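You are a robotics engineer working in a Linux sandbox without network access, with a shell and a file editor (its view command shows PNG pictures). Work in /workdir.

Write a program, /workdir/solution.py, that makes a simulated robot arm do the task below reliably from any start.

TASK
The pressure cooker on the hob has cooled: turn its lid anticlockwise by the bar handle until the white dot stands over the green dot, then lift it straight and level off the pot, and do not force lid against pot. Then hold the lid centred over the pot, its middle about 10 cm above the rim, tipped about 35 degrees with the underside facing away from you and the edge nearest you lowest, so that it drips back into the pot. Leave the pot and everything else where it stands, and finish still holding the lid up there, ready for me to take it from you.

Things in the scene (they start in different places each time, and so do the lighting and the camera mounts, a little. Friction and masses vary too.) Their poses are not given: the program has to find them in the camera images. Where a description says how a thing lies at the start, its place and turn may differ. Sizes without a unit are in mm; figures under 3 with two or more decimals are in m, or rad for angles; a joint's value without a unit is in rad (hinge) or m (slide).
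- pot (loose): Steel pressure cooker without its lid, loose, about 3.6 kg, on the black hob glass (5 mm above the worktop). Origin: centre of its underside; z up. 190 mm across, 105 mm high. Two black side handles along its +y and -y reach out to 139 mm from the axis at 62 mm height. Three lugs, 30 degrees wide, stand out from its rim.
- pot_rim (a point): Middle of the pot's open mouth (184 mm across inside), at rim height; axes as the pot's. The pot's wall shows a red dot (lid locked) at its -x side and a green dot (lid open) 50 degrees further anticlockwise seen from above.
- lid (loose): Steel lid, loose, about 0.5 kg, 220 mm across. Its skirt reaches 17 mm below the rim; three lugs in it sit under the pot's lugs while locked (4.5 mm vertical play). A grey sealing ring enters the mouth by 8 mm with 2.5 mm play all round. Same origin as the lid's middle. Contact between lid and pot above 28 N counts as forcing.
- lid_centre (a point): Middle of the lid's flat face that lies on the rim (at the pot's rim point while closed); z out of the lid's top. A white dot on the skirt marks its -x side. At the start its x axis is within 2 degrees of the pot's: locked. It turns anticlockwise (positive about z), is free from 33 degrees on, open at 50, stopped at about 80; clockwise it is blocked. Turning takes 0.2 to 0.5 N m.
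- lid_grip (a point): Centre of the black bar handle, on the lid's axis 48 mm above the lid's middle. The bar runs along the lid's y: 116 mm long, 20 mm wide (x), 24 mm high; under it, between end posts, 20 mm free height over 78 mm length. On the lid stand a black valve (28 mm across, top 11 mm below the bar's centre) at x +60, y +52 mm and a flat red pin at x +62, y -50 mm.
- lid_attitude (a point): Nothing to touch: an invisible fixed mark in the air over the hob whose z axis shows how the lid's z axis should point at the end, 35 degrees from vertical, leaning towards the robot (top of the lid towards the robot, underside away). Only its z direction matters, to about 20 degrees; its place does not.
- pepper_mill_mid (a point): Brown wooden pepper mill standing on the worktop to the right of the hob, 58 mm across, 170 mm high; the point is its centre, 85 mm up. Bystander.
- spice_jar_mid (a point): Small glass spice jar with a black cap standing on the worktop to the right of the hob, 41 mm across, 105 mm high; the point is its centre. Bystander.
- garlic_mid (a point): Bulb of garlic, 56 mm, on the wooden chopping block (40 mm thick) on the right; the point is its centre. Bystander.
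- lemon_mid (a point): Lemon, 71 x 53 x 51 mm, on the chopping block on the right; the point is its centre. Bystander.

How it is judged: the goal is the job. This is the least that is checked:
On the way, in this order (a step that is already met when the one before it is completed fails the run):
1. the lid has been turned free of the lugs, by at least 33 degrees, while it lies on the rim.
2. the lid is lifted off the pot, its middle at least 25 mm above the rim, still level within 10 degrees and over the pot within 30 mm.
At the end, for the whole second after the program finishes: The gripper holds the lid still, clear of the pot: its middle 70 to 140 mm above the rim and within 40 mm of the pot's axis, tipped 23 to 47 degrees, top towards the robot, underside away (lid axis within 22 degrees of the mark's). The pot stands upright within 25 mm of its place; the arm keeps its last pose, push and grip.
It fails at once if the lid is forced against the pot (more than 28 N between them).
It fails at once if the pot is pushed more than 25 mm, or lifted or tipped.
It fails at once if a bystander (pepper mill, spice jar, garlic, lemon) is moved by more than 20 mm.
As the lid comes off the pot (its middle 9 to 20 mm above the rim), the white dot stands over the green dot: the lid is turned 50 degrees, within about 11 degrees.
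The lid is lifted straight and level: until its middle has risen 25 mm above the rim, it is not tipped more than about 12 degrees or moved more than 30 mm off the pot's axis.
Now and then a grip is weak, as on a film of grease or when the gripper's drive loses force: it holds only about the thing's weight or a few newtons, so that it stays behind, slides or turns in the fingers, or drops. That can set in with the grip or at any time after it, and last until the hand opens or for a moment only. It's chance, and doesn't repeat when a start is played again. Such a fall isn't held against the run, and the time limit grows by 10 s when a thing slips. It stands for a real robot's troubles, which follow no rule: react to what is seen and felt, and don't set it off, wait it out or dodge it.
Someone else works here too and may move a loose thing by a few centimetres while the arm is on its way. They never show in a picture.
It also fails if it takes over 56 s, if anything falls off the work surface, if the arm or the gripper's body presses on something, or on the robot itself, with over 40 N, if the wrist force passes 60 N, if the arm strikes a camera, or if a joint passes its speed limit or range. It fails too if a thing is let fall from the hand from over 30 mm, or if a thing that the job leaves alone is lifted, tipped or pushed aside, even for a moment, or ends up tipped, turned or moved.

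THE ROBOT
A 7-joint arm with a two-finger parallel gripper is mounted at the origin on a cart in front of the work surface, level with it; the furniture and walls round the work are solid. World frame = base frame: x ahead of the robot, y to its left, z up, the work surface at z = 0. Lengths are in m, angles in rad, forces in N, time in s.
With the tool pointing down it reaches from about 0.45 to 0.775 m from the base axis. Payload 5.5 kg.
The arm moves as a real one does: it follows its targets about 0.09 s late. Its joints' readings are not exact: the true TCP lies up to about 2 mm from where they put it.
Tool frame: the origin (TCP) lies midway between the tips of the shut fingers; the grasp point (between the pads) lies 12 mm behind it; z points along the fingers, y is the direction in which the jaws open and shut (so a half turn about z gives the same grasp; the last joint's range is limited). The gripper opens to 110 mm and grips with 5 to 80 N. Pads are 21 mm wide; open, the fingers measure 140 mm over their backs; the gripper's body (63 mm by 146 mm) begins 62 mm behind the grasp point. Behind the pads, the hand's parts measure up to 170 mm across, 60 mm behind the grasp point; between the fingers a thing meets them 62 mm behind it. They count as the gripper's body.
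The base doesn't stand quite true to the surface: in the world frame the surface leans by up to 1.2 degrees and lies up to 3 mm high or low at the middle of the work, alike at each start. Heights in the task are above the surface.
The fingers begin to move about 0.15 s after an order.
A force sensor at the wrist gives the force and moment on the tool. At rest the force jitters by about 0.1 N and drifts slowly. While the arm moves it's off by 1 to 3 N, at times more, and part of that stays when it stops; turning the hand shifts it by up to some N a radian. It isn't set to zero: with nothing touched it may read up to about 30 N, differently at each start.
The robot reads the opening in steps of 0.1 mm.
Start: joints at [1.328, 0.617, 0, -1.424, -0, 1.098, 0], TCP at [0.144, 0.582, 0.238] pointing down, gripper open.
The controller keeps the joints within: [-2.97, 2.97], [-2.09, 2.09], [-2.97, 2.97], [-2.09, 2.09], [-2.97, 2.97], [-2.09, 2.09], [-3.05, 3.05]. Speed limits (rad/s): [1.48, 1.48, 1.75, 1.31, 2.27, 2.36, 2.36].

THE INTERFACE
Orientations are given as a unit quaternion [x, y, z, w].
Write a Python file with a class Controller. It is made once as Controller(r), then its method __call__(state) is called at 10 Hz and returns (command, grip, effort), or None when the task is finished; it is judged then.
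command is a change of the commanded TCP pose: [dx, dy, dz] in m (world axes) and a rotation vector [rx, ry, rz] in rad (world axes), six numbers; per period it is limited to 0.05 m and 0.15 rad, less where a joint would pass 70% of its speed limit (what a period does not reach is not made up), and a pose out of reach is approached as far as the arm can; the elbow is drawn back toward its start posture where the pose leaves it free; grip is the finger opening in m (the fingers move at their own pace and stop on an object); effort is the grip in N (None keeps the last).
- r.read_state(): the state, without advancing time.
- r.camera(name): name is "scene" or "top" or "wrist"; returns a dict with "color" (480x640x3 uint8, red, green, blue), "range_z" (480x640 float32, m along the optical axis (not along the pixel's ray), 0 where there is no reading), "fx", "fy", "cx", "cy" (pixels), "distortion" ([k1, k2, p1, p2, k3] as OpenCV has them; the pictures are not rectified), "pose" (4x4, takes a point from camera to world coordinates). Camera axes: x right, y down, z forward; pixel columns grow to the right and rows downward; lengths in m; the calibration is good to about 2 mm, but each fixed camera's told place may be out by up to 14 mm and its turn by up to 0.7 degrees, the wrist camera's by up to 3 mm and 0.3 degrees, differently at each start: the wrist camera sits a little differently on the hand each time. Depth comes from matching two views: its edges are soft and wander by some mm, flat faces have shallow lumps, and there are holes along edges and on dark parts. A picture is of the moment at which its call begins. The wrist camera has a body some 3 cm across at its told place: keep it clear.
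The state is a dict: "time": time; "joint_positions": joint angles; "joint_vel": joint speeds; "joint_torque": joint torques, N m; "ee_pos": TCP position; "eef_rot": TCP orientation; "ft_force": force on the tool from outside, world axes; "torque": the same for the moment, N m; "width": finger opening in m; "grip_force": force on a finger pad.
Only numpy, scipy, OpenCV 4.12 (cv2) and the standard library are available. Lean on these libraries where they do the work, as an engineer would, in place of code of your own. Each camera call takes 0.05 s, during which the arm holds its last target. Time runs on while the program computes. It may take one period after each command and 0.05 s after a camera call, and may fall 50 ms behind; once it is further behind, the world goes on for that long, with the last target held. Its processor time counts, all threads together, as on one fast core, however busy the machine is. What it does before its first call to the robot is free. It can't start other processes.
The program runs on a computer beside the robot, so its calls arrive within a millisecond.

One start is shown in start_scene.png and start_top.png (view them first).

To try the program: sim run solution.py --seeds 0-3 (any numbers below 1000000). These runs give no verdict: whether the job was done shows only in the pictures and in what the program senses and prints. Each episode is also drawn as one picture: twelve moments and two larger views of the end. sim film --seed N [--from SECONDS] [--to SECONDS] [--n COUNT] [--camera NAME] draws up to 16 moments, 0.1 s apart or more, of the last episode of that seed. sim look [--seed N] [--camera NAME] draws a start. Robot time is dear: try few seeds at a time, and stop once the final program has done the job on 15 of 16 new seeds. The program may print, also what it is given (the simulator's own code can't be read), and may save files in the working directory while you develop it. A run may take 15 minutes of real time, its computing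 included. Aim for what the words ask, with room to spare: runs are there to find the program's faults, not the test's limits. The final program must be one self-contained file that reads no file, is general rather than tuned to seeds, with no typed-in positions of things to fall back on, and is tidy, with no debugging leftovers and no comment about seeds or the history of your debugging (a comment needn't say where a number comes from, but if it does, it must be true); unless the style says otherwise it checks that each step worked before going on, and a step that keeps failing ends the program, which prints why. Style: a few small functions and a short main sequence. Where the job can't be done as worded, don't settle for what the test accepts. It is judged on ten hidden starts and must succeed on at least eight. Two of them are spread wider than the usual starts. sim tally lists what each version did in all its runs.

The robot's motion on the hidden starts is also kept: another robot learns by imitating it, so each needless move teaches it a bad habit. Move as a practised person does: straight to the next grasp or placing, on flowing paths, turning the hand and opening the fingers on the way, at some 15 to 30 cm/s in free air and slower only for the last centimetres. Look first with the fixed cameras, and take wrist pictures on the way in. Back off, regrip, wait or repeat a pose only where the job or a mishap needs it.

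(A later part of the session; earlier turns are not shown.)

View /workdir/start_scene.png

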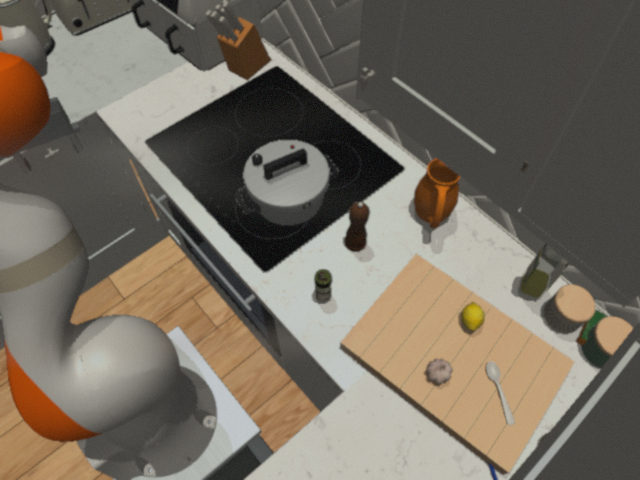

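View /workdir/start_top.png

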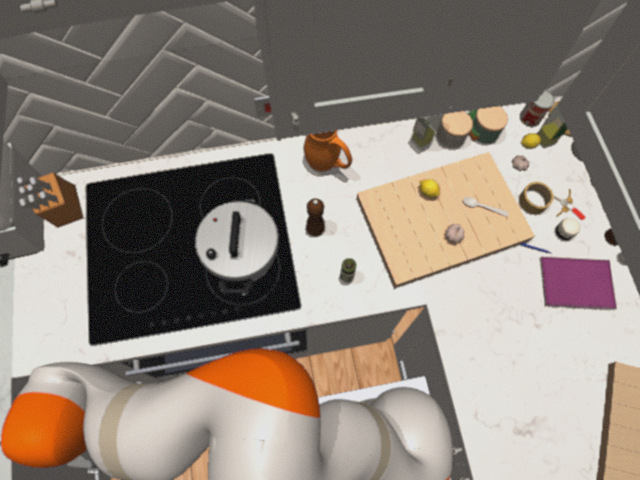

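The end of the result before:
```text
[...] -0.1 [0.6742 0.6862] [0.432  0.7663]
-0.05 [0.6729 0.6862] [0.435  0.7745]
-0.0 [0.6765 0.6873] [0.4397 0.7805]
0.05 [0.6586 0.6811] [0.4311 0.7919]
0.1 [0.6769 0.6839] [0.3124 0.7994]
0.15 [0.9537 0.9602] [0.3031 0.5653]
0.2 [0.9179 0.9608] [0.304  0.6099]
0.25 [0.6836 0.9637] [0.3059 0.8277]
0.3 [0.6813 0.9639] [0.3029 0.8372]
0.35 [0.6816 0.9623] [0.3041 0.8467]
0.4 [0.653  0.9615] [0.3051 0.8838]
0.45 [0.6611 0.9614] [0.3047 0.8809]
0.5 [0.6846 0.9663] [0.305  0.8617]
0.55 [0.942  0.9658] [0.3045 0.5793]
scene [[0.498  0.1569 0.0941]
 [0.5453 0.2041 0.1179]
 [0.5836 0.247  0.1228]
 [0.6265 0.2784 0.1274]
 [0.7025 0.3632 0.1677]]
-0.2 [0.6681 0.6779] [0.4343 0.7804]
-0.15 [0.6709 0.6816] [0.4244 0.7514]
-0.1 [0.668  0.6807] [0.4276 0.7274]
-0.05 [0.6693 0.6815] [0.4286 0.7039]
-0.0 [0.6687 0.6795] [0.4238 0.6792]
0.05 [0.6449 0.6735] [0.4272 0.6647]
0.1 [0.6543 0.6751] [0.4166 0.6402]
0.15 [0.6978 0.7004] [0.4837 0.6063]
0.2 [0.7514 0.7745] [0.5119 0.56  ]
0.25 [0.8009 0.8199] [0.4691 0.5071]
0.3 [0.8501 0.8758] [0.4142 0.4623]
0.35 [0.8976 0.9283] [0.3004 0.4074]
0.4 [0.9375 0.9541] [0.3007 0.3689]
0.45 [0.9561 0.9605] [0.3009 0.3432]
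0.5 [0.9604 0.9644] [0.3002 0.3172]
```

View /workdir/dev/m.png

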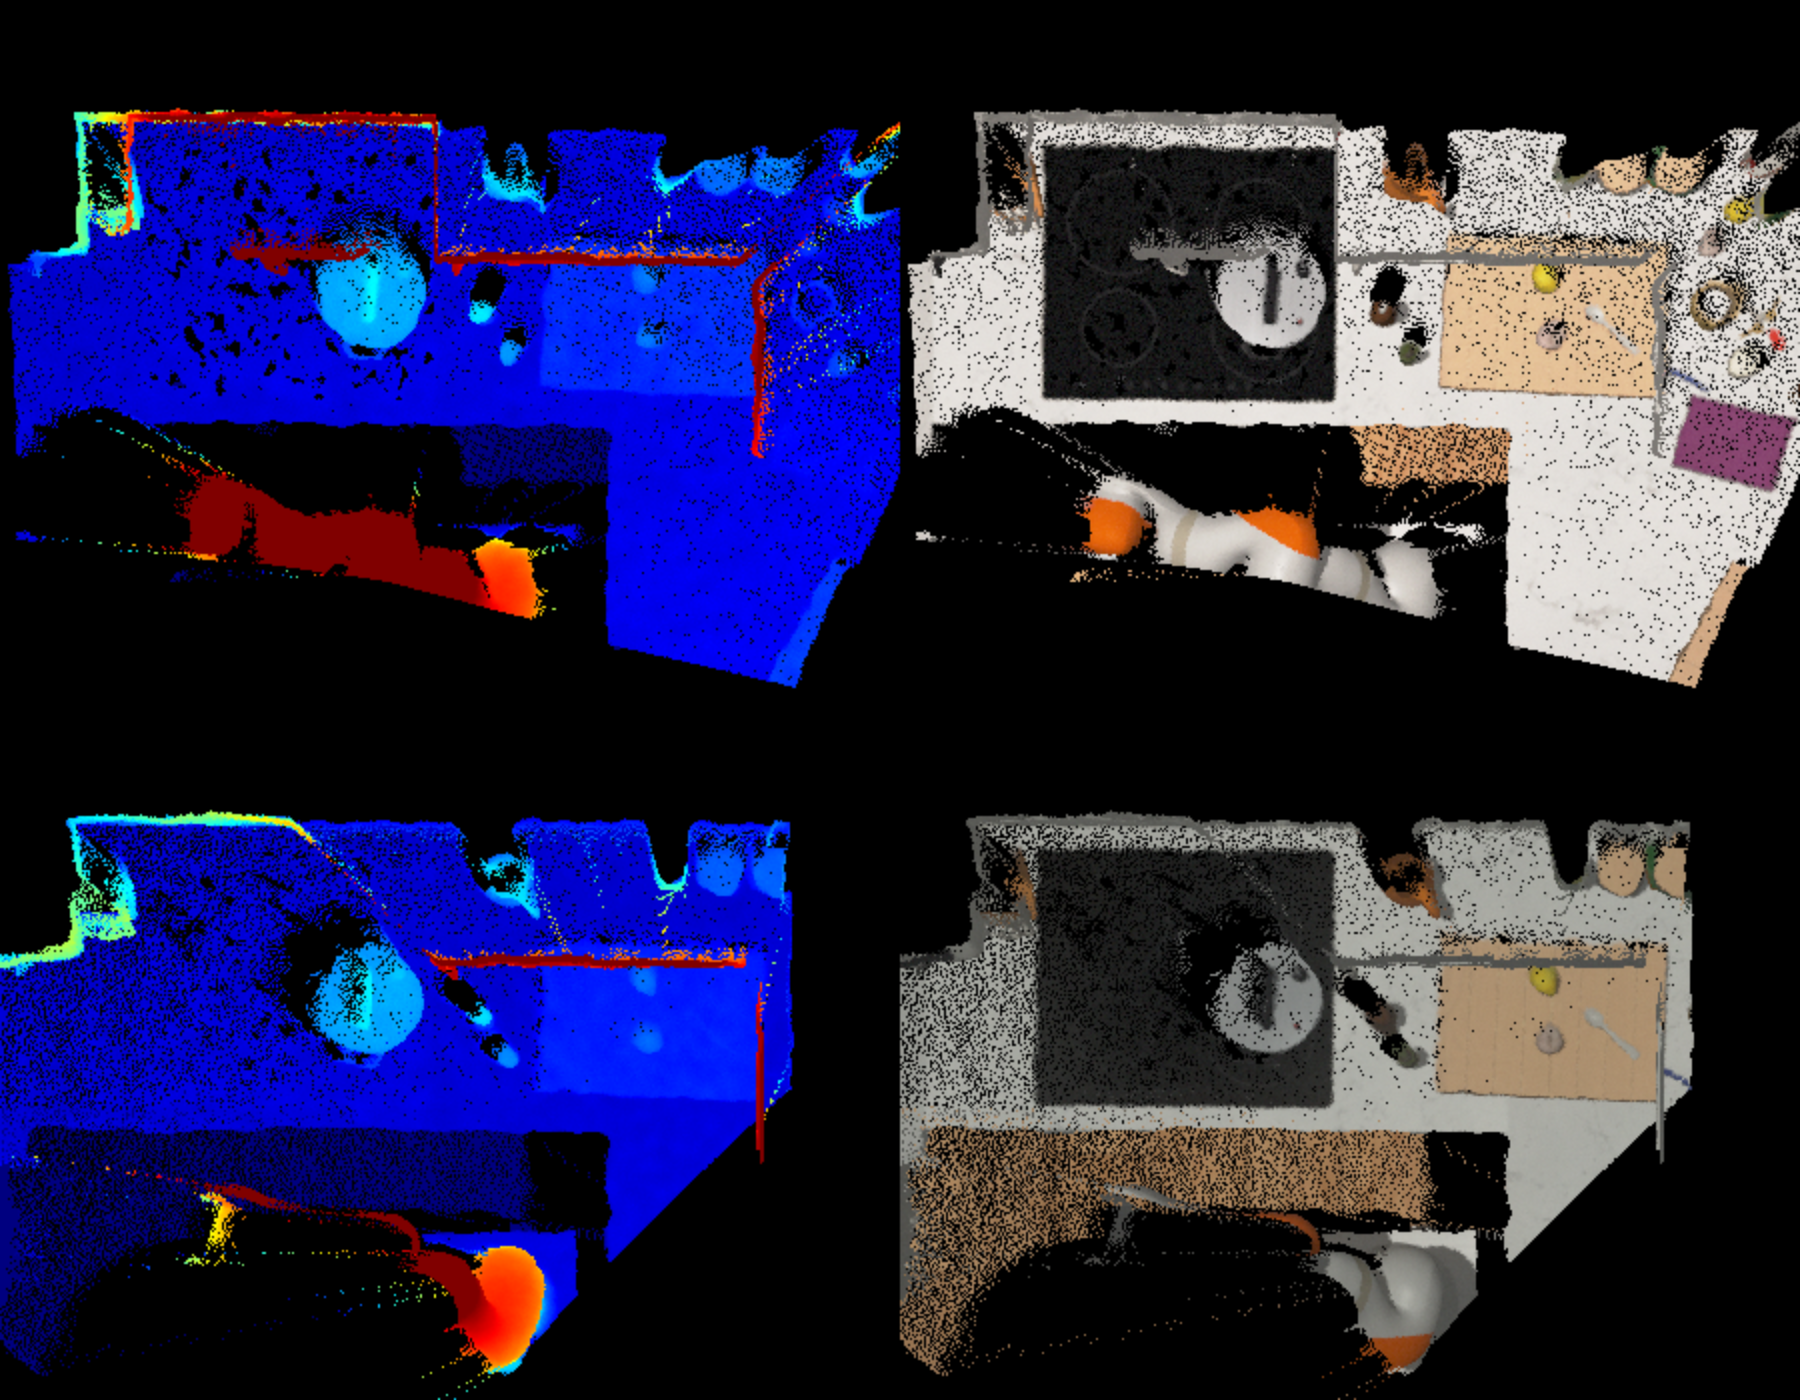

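```bash
cd /workdir; cat > dev/probe2.py <<'E'
import numpy as np, pickle, cv2
from scipy.spatial.transform import Rotation as R
def cloud(c,s=2):
    u,v=np.meshgrid(np.arange(0,640.,s),np.arange(0,480.,s))
    K=np.array([[c['fx'],0,c['cx']],[0,c['fy'],c['cy']],[0,0,1]])
    n=cv2.undistortPoints(np.stack([u,v],-1).reshape(-1,1,2),K,c['distortion']).reshape(-1,2)
    z=c['range_z'][::s,::s].ravel()
    P=np.c_[n,np.ones(len(n))]*z[:,None]
    return (P@c['pose'][:3,:3].T+c['pose'][:3,3])[z>0], c['color'][::s,::s].reshape(-1,3)[z>0]
def bar(c,c0,rad):
    p,col=cloud(c)
    q=p[(np.linalg.norm(p[:,:2]-c0,axis=1)<rad)&(p[:,2]>.105)&(p[:,2]<.19)]
    z0=np.median(q[:,2]); c1=q[:,:2].mean(0)
    b=q[(q[:,2]>z0+.032)&(np.linalg.norm(q[:,:2]-c1,axis=1)<.1)]
    m=b.mean(0); v=np.linalg.svd(b[:,:2]-m[:2],full_matrices=False)[2][0]
    print(z0,c1,m,np.degrees(np.arctan2(v[1],v[0])))
    return m[:2],np.arctan2(v[1],v[0]),z0
def down(yaw): return R.from_euler('z',yaw)*R.from_euler('y',np.pi)
class Controller:
    def __init__(s,r): s.r=r; s.g=s.main(); s.log=[]; s.pics=[]; s.w=.11; s.e=40
    def __call__(s,st):
        s.st=st
        try: c=next(s.g)
        except StopIteration:
            pickle.dump((s.log,s.pics),open('/workdir/dev/e0.pkl','wb')); return None
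        s.log.append((st,s.p.copy(),s.q.as_quat())); return c,s.w,s.e
    def pic(s,n='wrist'):
        st=s.r.read_state(); c=s.r.camera(n); s.pics.append((n,st,c)); return c
    def move(s,p,q,n,pics=()):
        p0,q0=s.p.copy(),s.q; rv=(q*q0.inv()).as_rotvec()
        for i in range(1,n+1):
            if i in pics: s.pic()
            u=.5-.5*np.cos(np.pi*i/n); pn=p0+u*(p-p0); qn=R.from_rotvec(u*rv)*q0
            c=np.r_[pn-s.p,(qn*s.q.inv()).as_rotvec()]; s.p,s.q=pn,qn; yield c
    def wait(s,n):
        for i in range(n): yield np.zeros(6)
    def main(s):
        s.p=s.st['ee_pos'].copy(); s.q=R.from_quat(s.st['eef_rot'])
        c,a,z=bar(s.pic('top'),np.array([.6,.27]),.15); s.pic('scene')
        a=(a-.4+np.pi/2)%np.pi-np.pi/2+.4
        yield from s.move(np.r_[c,.30],down(a),30,(18,21,24,27))
        yield from s.wait(4)
        c,a2,z=bar(s.pic(),c,.15); a=(a2-a+np.pi/2)%np.pi-np.pi/2+a
        s.w=.07
        yield from s.move(np.r_[c,.24],down(a),6); yield from s.wait(3); s.pic(); s.pic('top');s.pic('scene')
        yield from s.move(np.r_[c,.20],down(a),6); yield from s.wait(3); s.pic()
        yield from s.move(np.r_[c,z+.02],down(a),8); yield from s.wait(3); s.pic()
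        s.w=0; s.e=60
        yield from s.wait(12); s.pic()
        for dz in (.0005,.0005,.0005,.0005):
            yield from s.move(s.p+[0,0,dz],s.q,1); yield from s.wait(3)
        yield from s.move(s.p,down(a+np.radians(50)),20,(10,)); yield from s.wait(4); s.pic(); s.pic('top');s.pic('scene')
        yield from s.move(s.p+[0,0,.05],s.q,15,(8,)); s.pic()
        T=R.from_rotvec(np.radians(35)*np.array([np.sin(.2),-np.cos(.2),0]))
        yield from s.move(np.r_[c,.11+.1]+T.apply([0,0,.036]),T*s.q,15); yield from s.wait(5); s.pic(); s.pic('top');s.pic('scene')
E
sim run dev/probe2.py --seeds 0-0
```

```text
seed 0: ran (17.4 s)
  peaks (forces smoothed over 0.04 s; joint_speed as a share of its limit): {'wrist_N': 10.52, 'joint_speed': 0.5}
  printed:
    0.12595355499540473 [0.60302462 0.25671774] [0.60723339 0.26005622 0.16672306] 175.89039390408848
    0.12255107845503724 [0.61389675 0.25919944] [0.60865463 0.25967946 0.16869046] 176.16254514304683
seed 0 drawn, picture: /workdir/pics/film_2_0.png
1 run
```

View /workdir/pics/film_2_0.png

```bash
cd /workdir; cat > dev/show.py <<'E'
import cv2,numpy as np,pickle
from scipy.spatial.transform import Rotation as R
np.set_printoptions(precision=2,suppress=True,linewidth=200)
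log,pics=pickle.load(open('dev/e0.pkl','rb'))
f0=None
for st,p,q in log:
    print('%.2f'%st['time'],(st['ee_pos']*1000).round(1),(p-st['ee_pos'])*1000,np.degrees((R.from_quat(q)*R.from_quat(st['eef_rot']).inv()).as_rotvec()),st['ft_force'],st['torque'],'%.1f %.1f'%(st['width']*1000,st['grip_force']))
w=[c['color'][...,::-1] for n,s,c in pics if n=='wrist']
print(len(w)); w+= [w[0]*0]*(15-len(w))
cv2.imwrite('dev/m.png',np.vstack([np.hstack(w[i:i+3]) for i in range(0,15,3)]))
E
python3 dev/show.py
```

View /workdir/dev/m.png

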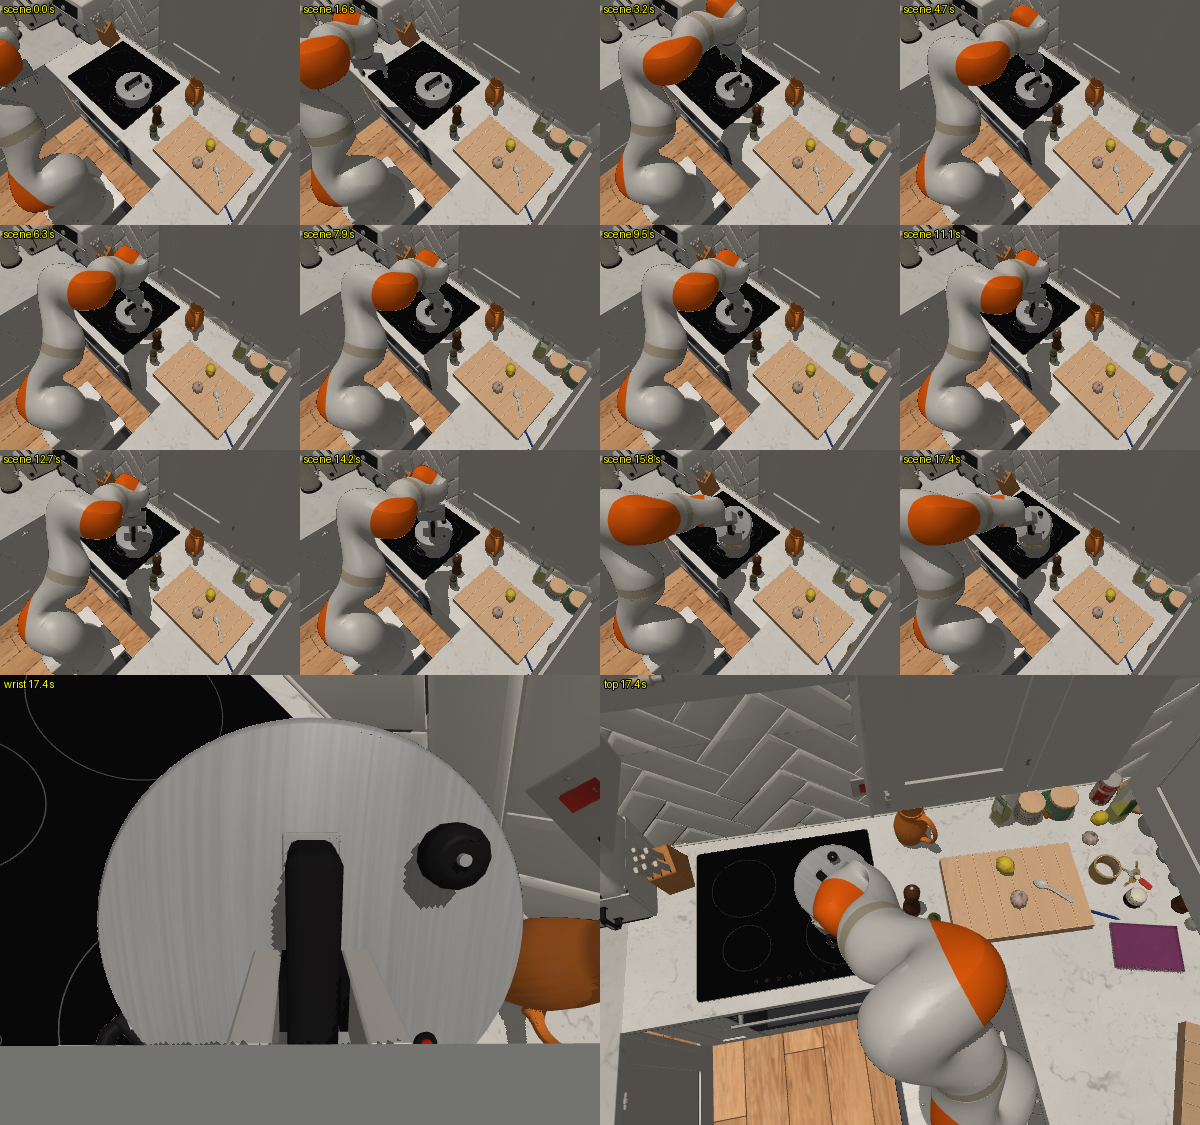

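```text
0.00 [144.3 582.4 237.5] [ 1.27 -0.88  0.17] [-0.    0.   -0.22] [  3.79   7.22 -12.09] [ 0.3  -0.03  0.07] 110.5 0.0
0.20 [144.6 582.2 237.6] [ 4.7  -3.26  0.64] [-0.   -0.   -0.81] [  3.18   7.57 -12.18] [0.31 0.   0.08] 110.5 0.0
0.30 [146.5 580.8 237.8] [ 9.07 -6.28  1.23] [-0.   -0.   -1.56] [  2.95   7.41 -11.97] [0.32 0.   0.07] 110.1 0.0
0.40 [150.9 577.8 238.4] [13.41 -9.3   1.82] [-0.   -0.   -2.31] [  2.91   7.57 -11.83] [0.32 0.   0.08] 110.0 0.0
0.50 [157.7 573.1 239.3] [ 17.59 -12.23   2.39] [-0.   -0.   -3.04] [  3.37   7.59 -11.99] [ 0.33 -0.    0.09] 110.0 0.0
0.60 [166.9 566.7 240.6] [ 21.56 -15.03   2.92] [-0.    0.   -3.73] [  3.1    7.42 -12.25] [ 0.34 -0.01  0.08] 110.0 0.0
0.70 [178.4 558.7 242.1] [ 25.3  -17.67   3.42] [-0.    0.   -4.38] [  3.16   7.48 -12.21] [ 0.34 -0.03  0.08] 110.0 0.0
0.80 [192.1 549.2 244. ] [ 28.76 -20.12   3.89] [-0.    0.   -4.99] [  3.61   7.62 -12.71] [ 0.34 -0.03  0.09] 110.0 0.0
0.90 [207.8 538.3 246.1] [ 31.9  -22.34   4.31] [-0.    0.   -5.54] [  3.82   6.94 -12.44] [ 0.34 -0.05  0.08] 110.0 0.0
1.00 [225.3 526.2 248.4] [ 34.69 -24.34   4.69] [-0.    0.01 -6.03] [  4.57   7.41 -12.75] [ 0.34 -0.06  0.07] 110.0 0.0
1.10 [244.5 512.8 251. ] [ 37.11 -26.04   5.02] [-0.    0.   -6.45] [  4.9    7.14 -12.54] [ 0.35 -0.08  0.08] 110.0 0.0
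1.20 [265.1 498.5 253.8] [ 39.12 -27.49   5.29] [-0.    0.01 -6.8 ] [  5.83   7.65 -12.55] [ 0.34 -0.1   0.09] 110.0 0.0
1.30 [286.9 483.4 256.8] [ 40.7  -28.63   5.5 ] [-0.    0.01 -7.07] [  4.43   6.62 -12.41] [ 0.33 -0.11  0.08] 110.0 0.0
1.40 [309.7 467.5 259.8] [ 41.85 -29.45   5.66] [-0.    0.01 -7.27] [  5.74   7.7  -12.6 ] [ 0.34 -0.12  0.08] 110.0 0.0
1.50 [333.2 451.2 263. ] [ 42.53 -29.95   5.75] [-0.    0.01 -7.39] [  6.37   7.14 -12.24] [ 0.34 -0.15  0.07] 110.0 0.0
1.60 [357.2 434.5 266.2] [ 42.75 -30.11   5.78] [-0.    0.01 -7.43] [  6.47   6.76 -11.98] [ 0.32 -0.18  0.08] 110.0 0.0
1.70 [381.4 417.7 269.5] [ 42.51 -29.95   5.75] [-0.01  0.01 -7.39] [  6.59   5.72 -12.3 ] [ 0.31 -0.18  0.07] 110.0 0.0
1.80 [405.5 400.9 272.8] [ 41.8  -29.45   5.65] [-0.01  0.01 -7.26] [  6.33   5.67 -12.47] [ 0.28 -0.21  0.08] 110.0 0.0
1.95 [430.6 383.3 276.1] [ 39.26 -27.57   5.32] [-0.01 -0.01 -6.8 ] [  5.     7.34 -13.13] [ 0.44 -0.03  0.08] 110.0 0.0
2.05 [452.4 368.2 279.1] [ 39.04 -27.54   5.25] [-0.01  0.   -6.77] [  8.29   4.88 -11.99] [ 0.28 -0.24  0.07] 110.0 0.0
2.15 [474.8 352.6 282.1] [ 36.99 -26.06   4.98] [-0.01  0.01 -6.42] [  7.     4.86 -12.53] [ 0.26 -0.24  0.07] 110.0 0.0
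2.30 [497.4 336.8 285.2] [ 33.28 -23.37   4.51] [-0.01 -0.01 -5.76] [  4.87   6.82 -12.14] [ 0.39 -0.1   0.08] 110.0 0.0
2.40 [516.1 323.8 287.7] [ 31.72 -22.36   4.3 ] [-0.  -0.  -5.5] [  7.72   3.61 -12.74] [ 0.25 -0.28  0.07] 110.0 0.0
2.50 [534.5 310.9 290.2] [ 28.54 -20.07   3.84] [-0.    0.01 -4.96] [  7.56   3.23 -12.52] [ 0.23 -0.29  0.07] 110.0 0.0
2.65 [552.2 298.5 292.6] [ 24.04 -16.86   3.26] [-0.01 -0.01 -4.16] [  6.02   4.71 -12.47] [ 0.33 -0.17  0.08] 110.0 0.0
2.75 [565.9 289.  294.5] [ 21.29 -14.98   2.84] [-0.   0.  -3.7] [  8.33   3.43 -12.84] [ 0.2  -0.29  0.07] 110.0 0.0
2.85 [578.6 280.1 296.1] [ 17.33 -12.17   2.34] [-0.    0.   -3.01] [  8.26   2.03 -11.85] [ 0.19 -0.32  0.07] 110.0 0.0
3.00 [589.7 272.3 297.6] [12.46 -8.69  1.71] [ 0.   -0.   -2.16] [  6.45   2.77 -12.25] [ 0.25 -0.23  0.07] 110.0 0.0
3.10 [597.2 267.1 298.6] [ 8.79 -6.15  1.19] [ 0.    0.   -1.53] [  8.4    2.75 -12.01] [ 0.17 -0.31  0.06] 110.0 0.0
3.20 [602.9 263.1 299.4] [ 4.37 -3.01  0.62] [ 0.    0.01 -0.76] [  7.92   1.87 -12.22] [ 0.16 -0.33  0.05] 110.0 0.0
3.30 [606.1 260.8 299.8] [ 1.15 -0.74  0.2 ] [ 0.01  0.   -0.21] [  8.1    1.98 -12.33] [ 0.17 -0.33  0.05] 110.0 0.0
3.40 [607.2 260.1 300. ] [ 0.08 -0.01  0.05] [ 0.    0.   -0.02] [  7.73   2.1  -12.17] [ 0.17 -0.31  0.06] 110.0 0.0
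3.50 [607.2 260.  300. ] [-0.01  0.02  0.02] [ 0.  0. -0.] [  7.51   2.42 -12.21] [ 0.19 -0.29  0.05] 110.0 0.0
3.60 [607.2 260.  300. ] [-0.    0.01  0.01] [ 0. -0.  0.] [  7.41   2.43 -12.23] [ 0.19 -0.29  0.06] 110.0 0.0
3.70 [607.2 260.1 300. ] [ 0.1  -0.02 -4.02] [ 0.   -0.    0.02] [  7.46   2.42 -12.3 ] [ 0.2  -0.29  0.06] 110.0 0.0
3.85 [607.3 260.1 298.8] [  0.26  -0.1  -13.84] [-0.01  0.01  0.06] [  7.76   2.24 -11.34] [ 0.18 -0.3   0.06] 110.0 0.0
3.95 [607.5 260.  293. ] [  0.4   -0.18 -23.05] [-0.01  0.03  0.1 ] [  7.76   2.59 -10.94] [ 0.18 -0.31  0.06] 100.9 0.0
4.05 [607.8 260.  281.4] [  0.45  -0.22 -26.38] [-0.01  0.03  0.12] [  7.93   2.37 -11.26] [ 0.2  -0.3   0.06] 75.0 0.0
4.15 [608.1 259.9 266.6] [  0.44  -0.17 -22.61] [-0.    0.01  0.1 ] [  7.95   1.97 -12.29] [ 0.2  -0.3   0.07] 70.6 0.0
4.25 [608.3 259.7 252.8] [  0.32  -0.06 -12.77] [ 0.01 -0.01  0.06] [  7.95   1.85 -12.45] [ 0.18 -0.31  0.07] 70.1 0.0
4.35 [608.5 259.7 243.6] [ 0.18  0.01 -3.57] [ 0.01 -0.03  0.02] [  7.72   1.97 -13.73] [ 0.19 -0.31  0.06] 70.0 0.0
4.45 [608.5 259.6 240.2] [ 0.12  0.04 -0.21] [ 0.01 -0.03  0.  ] [  7.89   2.46 -13.08] [ 0.19 -0.31  0.07] 70.0 0.0
4.55 [608.6 259.7 240. ] [0.03 0.02 0.03] [ 0.   -0.01  0.  ] [  7.91   2.4  -12.02] [ 0.18 -0.3   0.07] 70.0 0.0
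4.65 [608.7 259.7 240. ] [ 0.    0.01 -2.67] [ 0. -0.  0.] [  7.85   2.37 -12.06] [ 0.19 -0.31  0.06] 70.0 0.0
4.90 [608.7 259.7 239.2] [-0.04 -0.04 -9.23] [-0.01  0.01 -0.  ] [  7.92   2.24 -11.54] [ 0.19 -0.31  0.07] 70.0 0.0
5.00 [608.8 259.7 235.4] [ -0.11  -0.04 -15.38] [-0.01  0.02 -0.  ] [  8.01   2.1  -11.27] [ 0.19 -0.3   0.06] 70.0 0.0
5.10 [608.7 259.7 227.6] [ -0.06  -0.01 -17.55] [-0.    0.01  0.  ] [  7.21   2.47 -12.09] [ 0.19 -0.29  0.06] 70.0 0.0
5.20 [608.7 259.7 217.8] [ -0.05  -0.01 -15.07] [-0.  0. -0.] [  7.82   1.77 -12.46] [ 0.19 -0.3   0.06] 70.0 0.0
5.30 [608.7 259.7 208.6] [-0.02 -0.01 -8.56] [ 0. -0. -0.] [  8.23   2.27 -12.79] [ 0.2  -0.31  0.06] 70.0 0.0
5.40 [608.6 259.6 202.3] [ 0.1   0.04 -2.34] [ 0.01 -0.02  0.  ] [  7.54   2.56 -13.36] [ 0.19 -0.3   0.06] 70.0 0.0
5.50 [608.6 259.6 200.1] [ 0.09  0.04 -0.14] [ 0.01 -0.02  0.  ] [  7.64   2.17 -12.71] [ 0.18 -0.3   0.06] 70.0 0.0
5.60 [608.6 259.7 200. ] [0.02 0.02 0.02] [ 0.   -0.01  0.  ] [  7.75   2.18 -12.17] [ 0.18 -0.3   0.06] 70.0 0.0
5.70 [608.7 259.7 200. ] [ 0.    0.01 -2.18] [ 0. -0. -0.] [  7.73   2.31 -12.17] [ 0.19 -0.3   0.06] 70.0 0.0
5.85 [608.7 259.7 199.4] [-0.04 -0.01 -7.78] [-0.    0.01 -0.  ] [  7.93   2.31 -11.84] [ 0.2  -0.31  0.06] 70.0 0.0
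5.95 [608.8 259.7 196.2] [ -0.1   -0.04 -13.9 ] [-0.01  0.02 -0.  ] [  8.34   2.26 -11.19] [ 0.18 -0.31  0.07] 70.0 0.0
6.05 [608.8 259.7 189.3] [ -0.11  -0.03 -18.03] [-0.01  0.02 -0.  ] [  7.79   2.41 -11.4 ] [ 0.19 -0.3   0.06] 70.0 0.0
6.15 [608.7 259.7 179.7] [ -0.09  -0.02 -19.41] [-0.    0.01  0.  ] [  7.69   2.58 -11.41] [ 0.19 -0.31  0.06] 70.0 0.0
6.25 [608.7 259.7 168.8] [ -0.05  -0.01 -17.84] [-0.  0. -0.] [  7.31   2.19 -11.99] [ 0.2  -0.3   0.06] 70.0 0.0
6.35 [608.6 259.7 158.3] [  0.01   0.01 -13.54] [ 0.   -0.01  0.  ] [  7.59   2.19 -12.  ] [ 0.18 -0.31  0.06] 70.0 0.0
6.45 [608.6 259.6 149.7] [ 0.06  0.03 -7.19] [ 0.01 -0.01 -0.  ] [  7.68   2.53 -12.75] [ 0.19 -0.3   0.06] 70.0 0.0
6.55 [608.6 259.6 144.5] [ 0.1   0.05 -1.92] [ 0.01 -0.02  0.  ] [  7.33   2.04 -12.9 ] [ 0.18 -0.29  0.06] 70.0 0.0
6.65 [608.6 259.6 142.7] [ 0.08  0.04 -0.11] [ 0.01 -0.02  0.  ] [  7.81   2.38 -12.56] [ 0.19 -0.3   0.06] 70.0 0.0
6.75 [608.6 259.7 142.5] [0.02 0.01 0.02] [ 0. -0. -0.] [  7.82   2.57 -12.02] [ 0.2  -0.3   0.06] 70.0 0.0
6.85 [608.7 259.7 142.5] [-0.  0.  0.] [ 0. -0. -0.] [  7.79   2.49 -12.04] [ 0.2  -0.3   0.06] 70.0 0.0
7.00 [608.7 259.7 142.5] [-0.    0.01  0.  ] [ 0. -0.  0.] [  7.69   2.63 -12.1 ] [ 0.19 -0.29  0.06] 70.0 0.0
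7.10 [608.7 259.7 142.5] [-0.    0.01  0.01] [ 0. -0. -0.] [  7.69   2.61 -12.09] [ 0.19 -0.3   0.06] 60.9 0.0
7.20 [608.7 259.7 142.6] [ 0. -0.  0.] [-0. -0. -0.] [  7.7    2.6  -12.12] [ 0.19 -0.3   0.06] 24.5 0.0
7.30 [608.7 259.6 142.6] [-0.02  0.04 -0.08] [ 0.01  0.   -0.  ] [ 7.67  2.67 -9.87] [-0.44 -0.22  0.05] 19.8 60.0
7.40 [608.7 259.6 142.6] [-0.02  0.04 -0.08] [ 0.01  0.   -0.  ] [ 7.66  2.62 -9.82] [-0.43 -0.23  0.05] 19.8 60.0
7.50 [608.7 259.6 142.6] [-0.02  0.05 -0.08] [ 0.01  0.   -0.  ] [ 7.7   2.56 -9.87] [-0.44 -0.23  0.05] 19.8 60.0
7.60 [608.7 259.6 142.6] [-0.01  0.05 -0.08] [ 0.01 -0.   -0.  ] [ 7.67  2.61 -9.88] [-0.43 -0.23  0.05] 19.8 60.0
7.70 [608.7 259.6 142.6] [-0.02  0.05 -0.08] [ 0.01  0.   -0.  ] [ 7.68  2.62 -9.86] [-0.44 -0.24  0.05] 19.8 60.0
7.80 [608.7 259.6 142.6] [-0.01  0.05 -0.07] [ 0.01 -0.   -0.  ] [ 7.77  2.67 -9.95] [-0.43 -0.23  0.05] 19.8 60.0
7.90 [608.7 259.6 142.6] [-0.02  0.05 -0.08] [ 0.01 -0.   -0.  ] [  7.69   2.66 -10.04] [-0.43 -0.25  0.05] 19.8 60.0
8.00 [608.7 259.6 142.6] [-0.01  0.05 -0.07] [ 0.01 -0.   -0.  ] [ 7.73  2.66 -9.94] [-0.43 -0.24  0.05] 19.8 60.0
8.10 [608.7 259.6 142.6] [-0.02  0.04  0.42] [ 0.01  0.   -0.  ] [ 7.8   2.71 -9.91] [-0.43 -0.24  0.05] 19.8 60.0
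8.25 [608.6 259.6 142.7] [0.02 0.09 0.31] [ 0.01 -0.01 -0.  ] [  7.73   1.52 -11.73] [-0.52 -0.25  0.06] 19.8 60.0
8.35 [608.6 259.6 142.9] [0.04 0.13 0.11] [ 0.01 -0.01  0.  ] [  7.81   1.74 -13.87] [-0.24 -0.32  0.07] 19.8 60.0
8.45 [608.6 259.6 142.9] [0.05 0.12 0.11] [ 0.01 -0.01  0.  ] [  8.     1.88 -14.02] [-0.23 -0.35  0.09] 19.8 60.0
8.55 [608.6 259.6 142.9] [0.05 0.12 0.61] [ 0.01 -0.01  0.  ] [  7.93   1.85 -14.15] [-0.24 -0.34  0.08] 19.8 60.0
8.65 [608.6 259.6 143.1] [0.08 0.11 0.48] [ 0.01 -0.02  0.  ] [  7.9    1.86 -15.84] [-0.03 -0.34  0.08] 19.8 60.0
8.75 [608.5 259.6 143.3] [0.14 0.07 0.26] [ 0.01 -0.02 -0.  ] [  7.73   2.36 -17.29] [ 0.18 -0.31  0.05] 19.8 60.0
8.85 [608.5 259.6 143.3] [0.15 0.07 0.24] [ 0.01 -0.03  0.  ] [  7.76   2.34 -17.35] [ 0.18 -0.31  0.06] 19.8 60.0
8.95 [608.5 259.6 143.3] [0.16 0.07 0.75] [ 0.01 -0.03  0.  ] [  7.65   2.37 -17.26] [ 0.18 -0.31  0.06] 19.8 60.0
9.05 [608.5 259.6 143.4] [0.17 0.07 0.6 ] [ 0.01 -0.03 -0.  ] [  7.56   2.15 -17.49] [ 0.18 -0.3   0.06] 19.8 60.0
9.15 [608.5 259.6 143.8] [0.14 0.07 0.28] [ 0.01 -0.02 -0.  ] [  7.72   2.28 -17.27] [ 0.18 -0.31  0.05] 19.8 60.0
9.25 [608.5 259.6 143.8] [0.16 0.07 0.24] [ 0.01 -0.03 -0.  ] [  7.64   2.29 -17.32] [ 0.18 -0.3   0.07] 19.8 60.0
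9.35 [608.5 259.6 143.8] [0.15 0.07 0.74] [ 0.01 -0.03  0.  ] [  7.71   2.25 -17.33] [ 0.18 -0.31  0.06] 19.8 60.0
9.45 [608.5 259.6 143.9] [0.17 0.08 0.61] [ 0.01 -0.03  0.  ] [  7.63   2.25 -17.42] [ 0.18 -0.31  0.06] 19.8 60.0
9.55 [608.5 259.6 144.3] [0.14 0.07 0.28] [ 0.01 -0.02  0.  ] [  7.78   2.23 -17.32] [ 0.17 -0.31  0.07] 19.8 60.0
9.65 [608.5 259.6 144.3] [0.15 0.07 0.24] [ 0.01 -0.03  0.  ] [  7.69   2.1  -17.38] [ 0.17 -0.31  0.07] 19.8 60.0
9.75 [608.5 259.6 144.3] [0.15 0.08 0.25] [ 0.01 -0.03  0.31] [  7.64   2.09 -17.4 ] [ 0.18 -0.31  0.06] 19.8 60.0
9.85 [608.5 259.6 144.3] [0.15 0.07 0.25] [ 0.01 -0.03  1.12] [  7.81   2.21 -17.25] [ 0.17 -0.32  0.06] 19.8 60.0
9.95 [608.5 259.6 144.3] [0.16 0.06 0.25] [ 0.01 -0.03  2.15] [  7.66   2.26 -17.29] [ 0.18 -0.31  0.05] 19.8 60.0
10.05 [608.5 259.6 144.3] [0.16 0.06 0.25] [ 0.01 -0.03  3.15] [  7.56   2.74 -17.42] [ 0.19 -0.3   0.06] 19.8 60.0
10.15 [608.5 259.6 144.3] [0.16 0.07 0.25] [ 0.01 -0.03  4.07] [  7.93   3.   -17.54] [ 0.19 -0.31  0.06] 19.8 60.0
10.25 [608.5 259.6 144.3] [0.16 0.07 0.25] [ 0.01 -0.03  4.9 ] [  7.3    2.85 -17.33] [ 0.2  -0.3   0.07] 19.8 60.0
10.35 [608.5 259.6 144.3] [0.17 0.08 0.25] [ 0.01 -0.03  5.6 ] [  7.63   2.56 -17.53] [ 0.21 -0.29  0.07] 19.8 60.0
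10.45 [608.5 259.6 144.3] [0.16 0.07 0.26] [ 0.01 -0.03  6.17] [  7.55   3.66 -17.69] [ 0.23 -0.28  0.07] 19.8 60.0
10.55 [608.5 259.6 144.3] [0.16 0.08 0.25] [ 0.01 -0.03  6.59] [  7.76   3.45 -17.12] [ 0.23 -0.26  0.07] 19.8 60.0
10.65 [608.5 259.6 144.3] [0.16 0.08 0.26] [ 0.01 -0.03  6.84] [  7.83   3.44 -17.02] [ 0.24 -0.26  0.07] 19.8 60.0
10.80 [608.5 259.6 144.3] [0.15 0.07 0.25] [ 0.01 -0.02  6.67] [  7.08   3.76 -17.25] [ 0.28 -0.28  0.05] 19.8 60.0
10.90 [608.5 259.6 144.3] [0.16 0.07 0.25] [ 0.01 -0.03  6.81] [  7.67   4.22 -17.57] [ 0.28 -0.24  0.07] 19.8 60.0
11.00 [608.6 259.7 144.3] [0.09 0.   0.22] [ 0.   -0.01  6.58] [  8.32   6.02 -17.83] [ 0.62 -0.48  0.01] 19.8 60.0
11.10 [608.7 259.9 144.4] [-0.02 -0.18  0.15] [-0.02  0.01  6.17] [  8.94   7.91 -17.71] [ 1.12 -0.71 -0.02] 19.8 60.0
11.20 [608.7 260.  144.4] [-0.02 -0.28  0.13] [-0.03  0.01  5.59] [  7.57   9.81 -17.76] [ 1.31 -0.5  -0.  ] 19.8 60.0
11.30 [608.5 260.  144.4] [ 0.19 -0.32  0.19] [-0.02 -0.02  4.88] [  4.95   9.8  -17.31] [ 1.41  0.1  -0.03] 19.8 60.0
11.40 [608.5 260.1 144.4] [ 0.14 -0.43  0.17] [-0.04 -0.01  4.05] [  6.73  11.4  -17.6 ] [ 1.74 -0.24 -0.06] 19.8 60.0
11.50 [608.6 260.2 144.4] [ 0.09 -0.54  0.13] [-0.05  0.01  3.13] [  7.05  12.85 -18.11] [ 2.05 -0.38 -0.1 ] 19.8 60.0
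11.60 [608.6 260.3 144.5] [ 0.04 -0.61  0.1 ] [-0.06  0.02  2.12] [  7.29  12.75 -17.22] [ 1.98 -0.49 -0.09] 19.8 60.0
11.70 [608.6 260.3 144.4] [ 0.06 -0.62  0.11] [-0.05  0.01  1.06] [  7.15  12.83 -17.38] [ 2.03 -0.43 -0.06] 19.8 60.0
11.80 [608.6 260.2 144.4] [ 0.04 -0.56  0.12] [-0.05  0.02  0.29] [  7.28  12.98 -17.4 ] [ 2.01 -0.43 -0.06] 19.8 60.0
11.90 [608.6 260.3 144.4] [ 0.04 -0.57  0.11] [-0.05  0.02  0.02] [  7.4   12.96 -17.57] [ 2.03 -0.44 -0.06] 19.8 60.0
12.00 [608.6 260.3 144.4] [ 0.04 -0.58  0.1 ] [-0.05  0.02 -0.01] [  7.4   13.03 -17.51] [ 2.03 -0.44 -0.08] 19.8 60.0
12.10 [608.6 260.3 144.4] [ 0.04 -0.58  0.11] [-0.05  0.02 -0.02] [  7.36  12.95 -17.59] [ 2.04 -0.44 -0.07] 19.8 60.0
12.20 [608.6 260.3 144.4] [ 0.04 -0.58  0.65] [-0.05  0.02 -0.02] [  7.41  13.03 -17.46] [ 2.02 -0.44 -0.07] 19.8 60.0
12.45 [608.6 260.3 144.6] [ 0.08 -0.58  2.13] [-0.05  0.01 -0.02] [  7.15  13.58 -18.67] [ 2.07 -0.39 -0.01] 19.8 60.0
12.55 [608.5 260.3 145.3] [ 0.16 -0.6   3.98] [-0.05 -0.   -0.03] [  6.8   13.98 -18.96] [ 2.09 -0.29  0.05] 19.8 60.0
12.65 [608.5 260.3 147.2] [ 0.18 -0.62  5.65] [-0.05 -0.   -0.03] [  6.64  14.05 -19.07] [ 2.13 -0.27  0.07] 19.8 60.0
12.75 [608.5 260.3 150. ] [ 0.18 -0.63  7.08] [-0.05 -0.   -0.03] [  6.16  13.39 -18.69] [ 1.98 -0.26  0.06] 19.8 60.0
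12.85 [608.5 260.2 153.6] [ 0.18 -0.54  8.2 ] [-0.04 -0.01 -0.02] [  6.22  12.66 -18.62] [ 1.84 -0.23  0.06] 19.8 60.0
12.95 [608.5 260.1 158. ] [ 0.17 -0.43  8.98] [-0.03 -0.01 -0.02] [  6.3    9.98 -17.94] [ 1.28 -0.21  0.07] 19.8 60.0
13.05 [608.5 259.6 162.7] [0.16 0.06 9.42] [ 0.01 -0.03 -0.  ] [  6.17   5.81 -17.52] [ 0.31 -0.14  0.08] 19.8 60.0
13.20 [608.5 259.6 168.2] [0.18 0.09 9.1 ] [ 0.02 -0.03 -0.  ] [  5.81   6.06 -18.18] [ 0.3  -0.12  0.08] 19.8 60.0
13.30 [608.5 259.6 173. ] [0.16 0.08 9.01] [ 0.01 -0.03 -0.  ] [  6.29   5.95 -17.76] [ 0.3  -0.14  0.08] 19.8 60.0
13.40 [608.5 259.6 178.1] [0.13 0.07 8.2 ] [ 0.01 -0.03  0.  ] [  5.93   6.24 -17.47] [ 0.32 -0.13  0.08] 19.8 60.0
13.50 [608.5 259.6 182.7] [0.13 0.07 7.05] [ 0.01 -0.02 -0.  ] [  5.81   6.36 -17.39] [ 0.31 -0.14  0.08] 19.8 60.0
13.60 [608.5 259.6 186.8] [0.12 0.06 5.61] [ 0.01 -0.02 -0.  ] [  6.05   6.11 -17.55] [ 0.31 -0.15  0.08] 19.8 60.0
13.70 [608.5 259.6 190.1] [0.11 0.06 3.94] [ 0.01 -0.02 -0.  ] [  6.06   6.03 -17.38] [ 0.31 -0.15  0.09] 19.8 60.0
13.80 [608.5 259.6 192.4] [0.11 0.07 2.11] [ 0.01 -0.02  0.  ] [  5.98   5.92 -17.02] [ 0.31 -0.15  0.08] 19.8 60.0
13.90 [608.5 259.6 193.8] [-0.11  0.01  1.22] [ 0.09 -0.39 -0.  ] [  5.79   6.28 -17.05] [ 0.31 -0.13  0.08] 19.8 60.0
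14.05 [608.5 259.6 194.4] [-0.7  -0.09  2.08] [ 0.29 -1.39  0.  ] [  5.92   6.48 -17.48] [ 0.31 -0.13  0.08] 19.8 60.0
14.15 [608.2 259.5 195.1] [-1.44 -0.21  3.75] [ 0.54 -2.6   0.  ] [  6.32   6.69 -17.66] [ 0.32 -0.13  0.08] 19.8 60.0
14.25 [607.4 259.4 196.7] [-2.14 -0.37  5.25] [ 0.77 -3.74  0.01] [  6.58   6.17 -17.58] [ 0.29 -0.06  0.08] 19.8 60.0
14.35 [606.3 259.1 199.2] [-2.73 -0.5   6.54] [ 0.97 -4.72  0.01] [  6.64   6.33 -17.45] [0.28 0.04 0.09] 19.8 60.0
14.45 [604.9 258.9 202.5] [-3.21 -0.59  7.55] [ 1.14 -5.49  0.01] [  6.35   6.33 -17.35] [0.23 0.19 0.09] 19.8 60.0
14.55 [603.1 258.5 206.4] [-3.54 -0.64  8.26] [ 1.25 -6.02  0.02] [  6.52   6.19 -17.08] [0.19 0.35 0.11] 19.8 60.0
14.65 [601.2 258.1 210.7] [-3.71 -0.64  8.62] [ 1.32 -6.29  0.02] [  6.15   6.02 -16.55] [0.16 0.52 0.11] 19.8 60.0
14.75 [599.1 257.6 215.3] [-3.71 -0.6   8.62] [ 1.33 -6.29  0.03] [  6.1    5.93 -16.27] [0.12 0.7  0.12] 19.8 60.0
14.85 [597.  257.1 220. ] [-3.53 -0.51  8.27] [ 1.28 -6.02  0.04] [  5.69   6.15 -16.44] [0.07 0.89 0.12] 19.8 60.0
14.95 [595.  256.7 224.5] [-3.19 -0.4   7.58] [ 1.18 -5.48  0.04] [  5.56   5.9  -15.86] [0.03 1.07 0.12] 19.8 60.0
15.05 [593.  256.3 228.6] [-2.68 -0.28  6.56] [ 1.02 -4.71  0.04] [  5.42   5.57 -15.12] [-0.01  1.22  0.13] 19.8 60.0
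15.15 [591.3 255.9 232.3] [-2.05 -0.16  5.27] [ 0.82 -3.73  0.04] [  5.06   6.26 -15.48] [-0.05  1.37  0.14] 19.8 60.0
15.25 [589.9 255.7 235.2] [-1.29 -0.06  3.77] [ 0.58 -2.6   0.02] [  5.59   6.2  -15.39] [-0.06  1.46  0.15] 19.8 60.0
15.35 [588.9 255.5 237.4] [-0.48  0.04  2.12] [ 0.31 -1.35  0.01] [  5.46   5.75 -15.56] [-0.08  1.55  0.15] 19.8 60.0
15.45 [588.3 255.5 238.6] [0.14 0.1  0.89] [ 0.12 -0.42  0.  ] [  5.4    6.17 -15.07] [-0.1   1.59  0.15] 19.8 60.0
15.55 [588.1 255.5 239.1] [0.29 0.11 0.43] [ 0.04 -0.1   0.  ] [  5.29   5.73 -15.36] [-0.1   1.6   0.15] 19.8 60.0
15.65 [588.1 255.4 239.1] [0.28 0.13 0.37] [ 0.03 -0.05  0.  ] [  5.73   5.84 -15.17] [-0.09  1.59  0.15] 19.8 60.0
15.75 [588.2 255.4 239.1] [0.26 0.16 0.37] [ 0.03 -0.05  0.01] [  5.78   5.93 -15.27] [-0.1   1.58  0.15] 19.8 60.0
15.85 [588.2 255.4 239.1] [0.26 0.16 0.37] [ 0.03 -0.05  0.01] [  5.71   6.03 -15.15] [-0.1   1.58  0.15] 19.8 60.0
14
```

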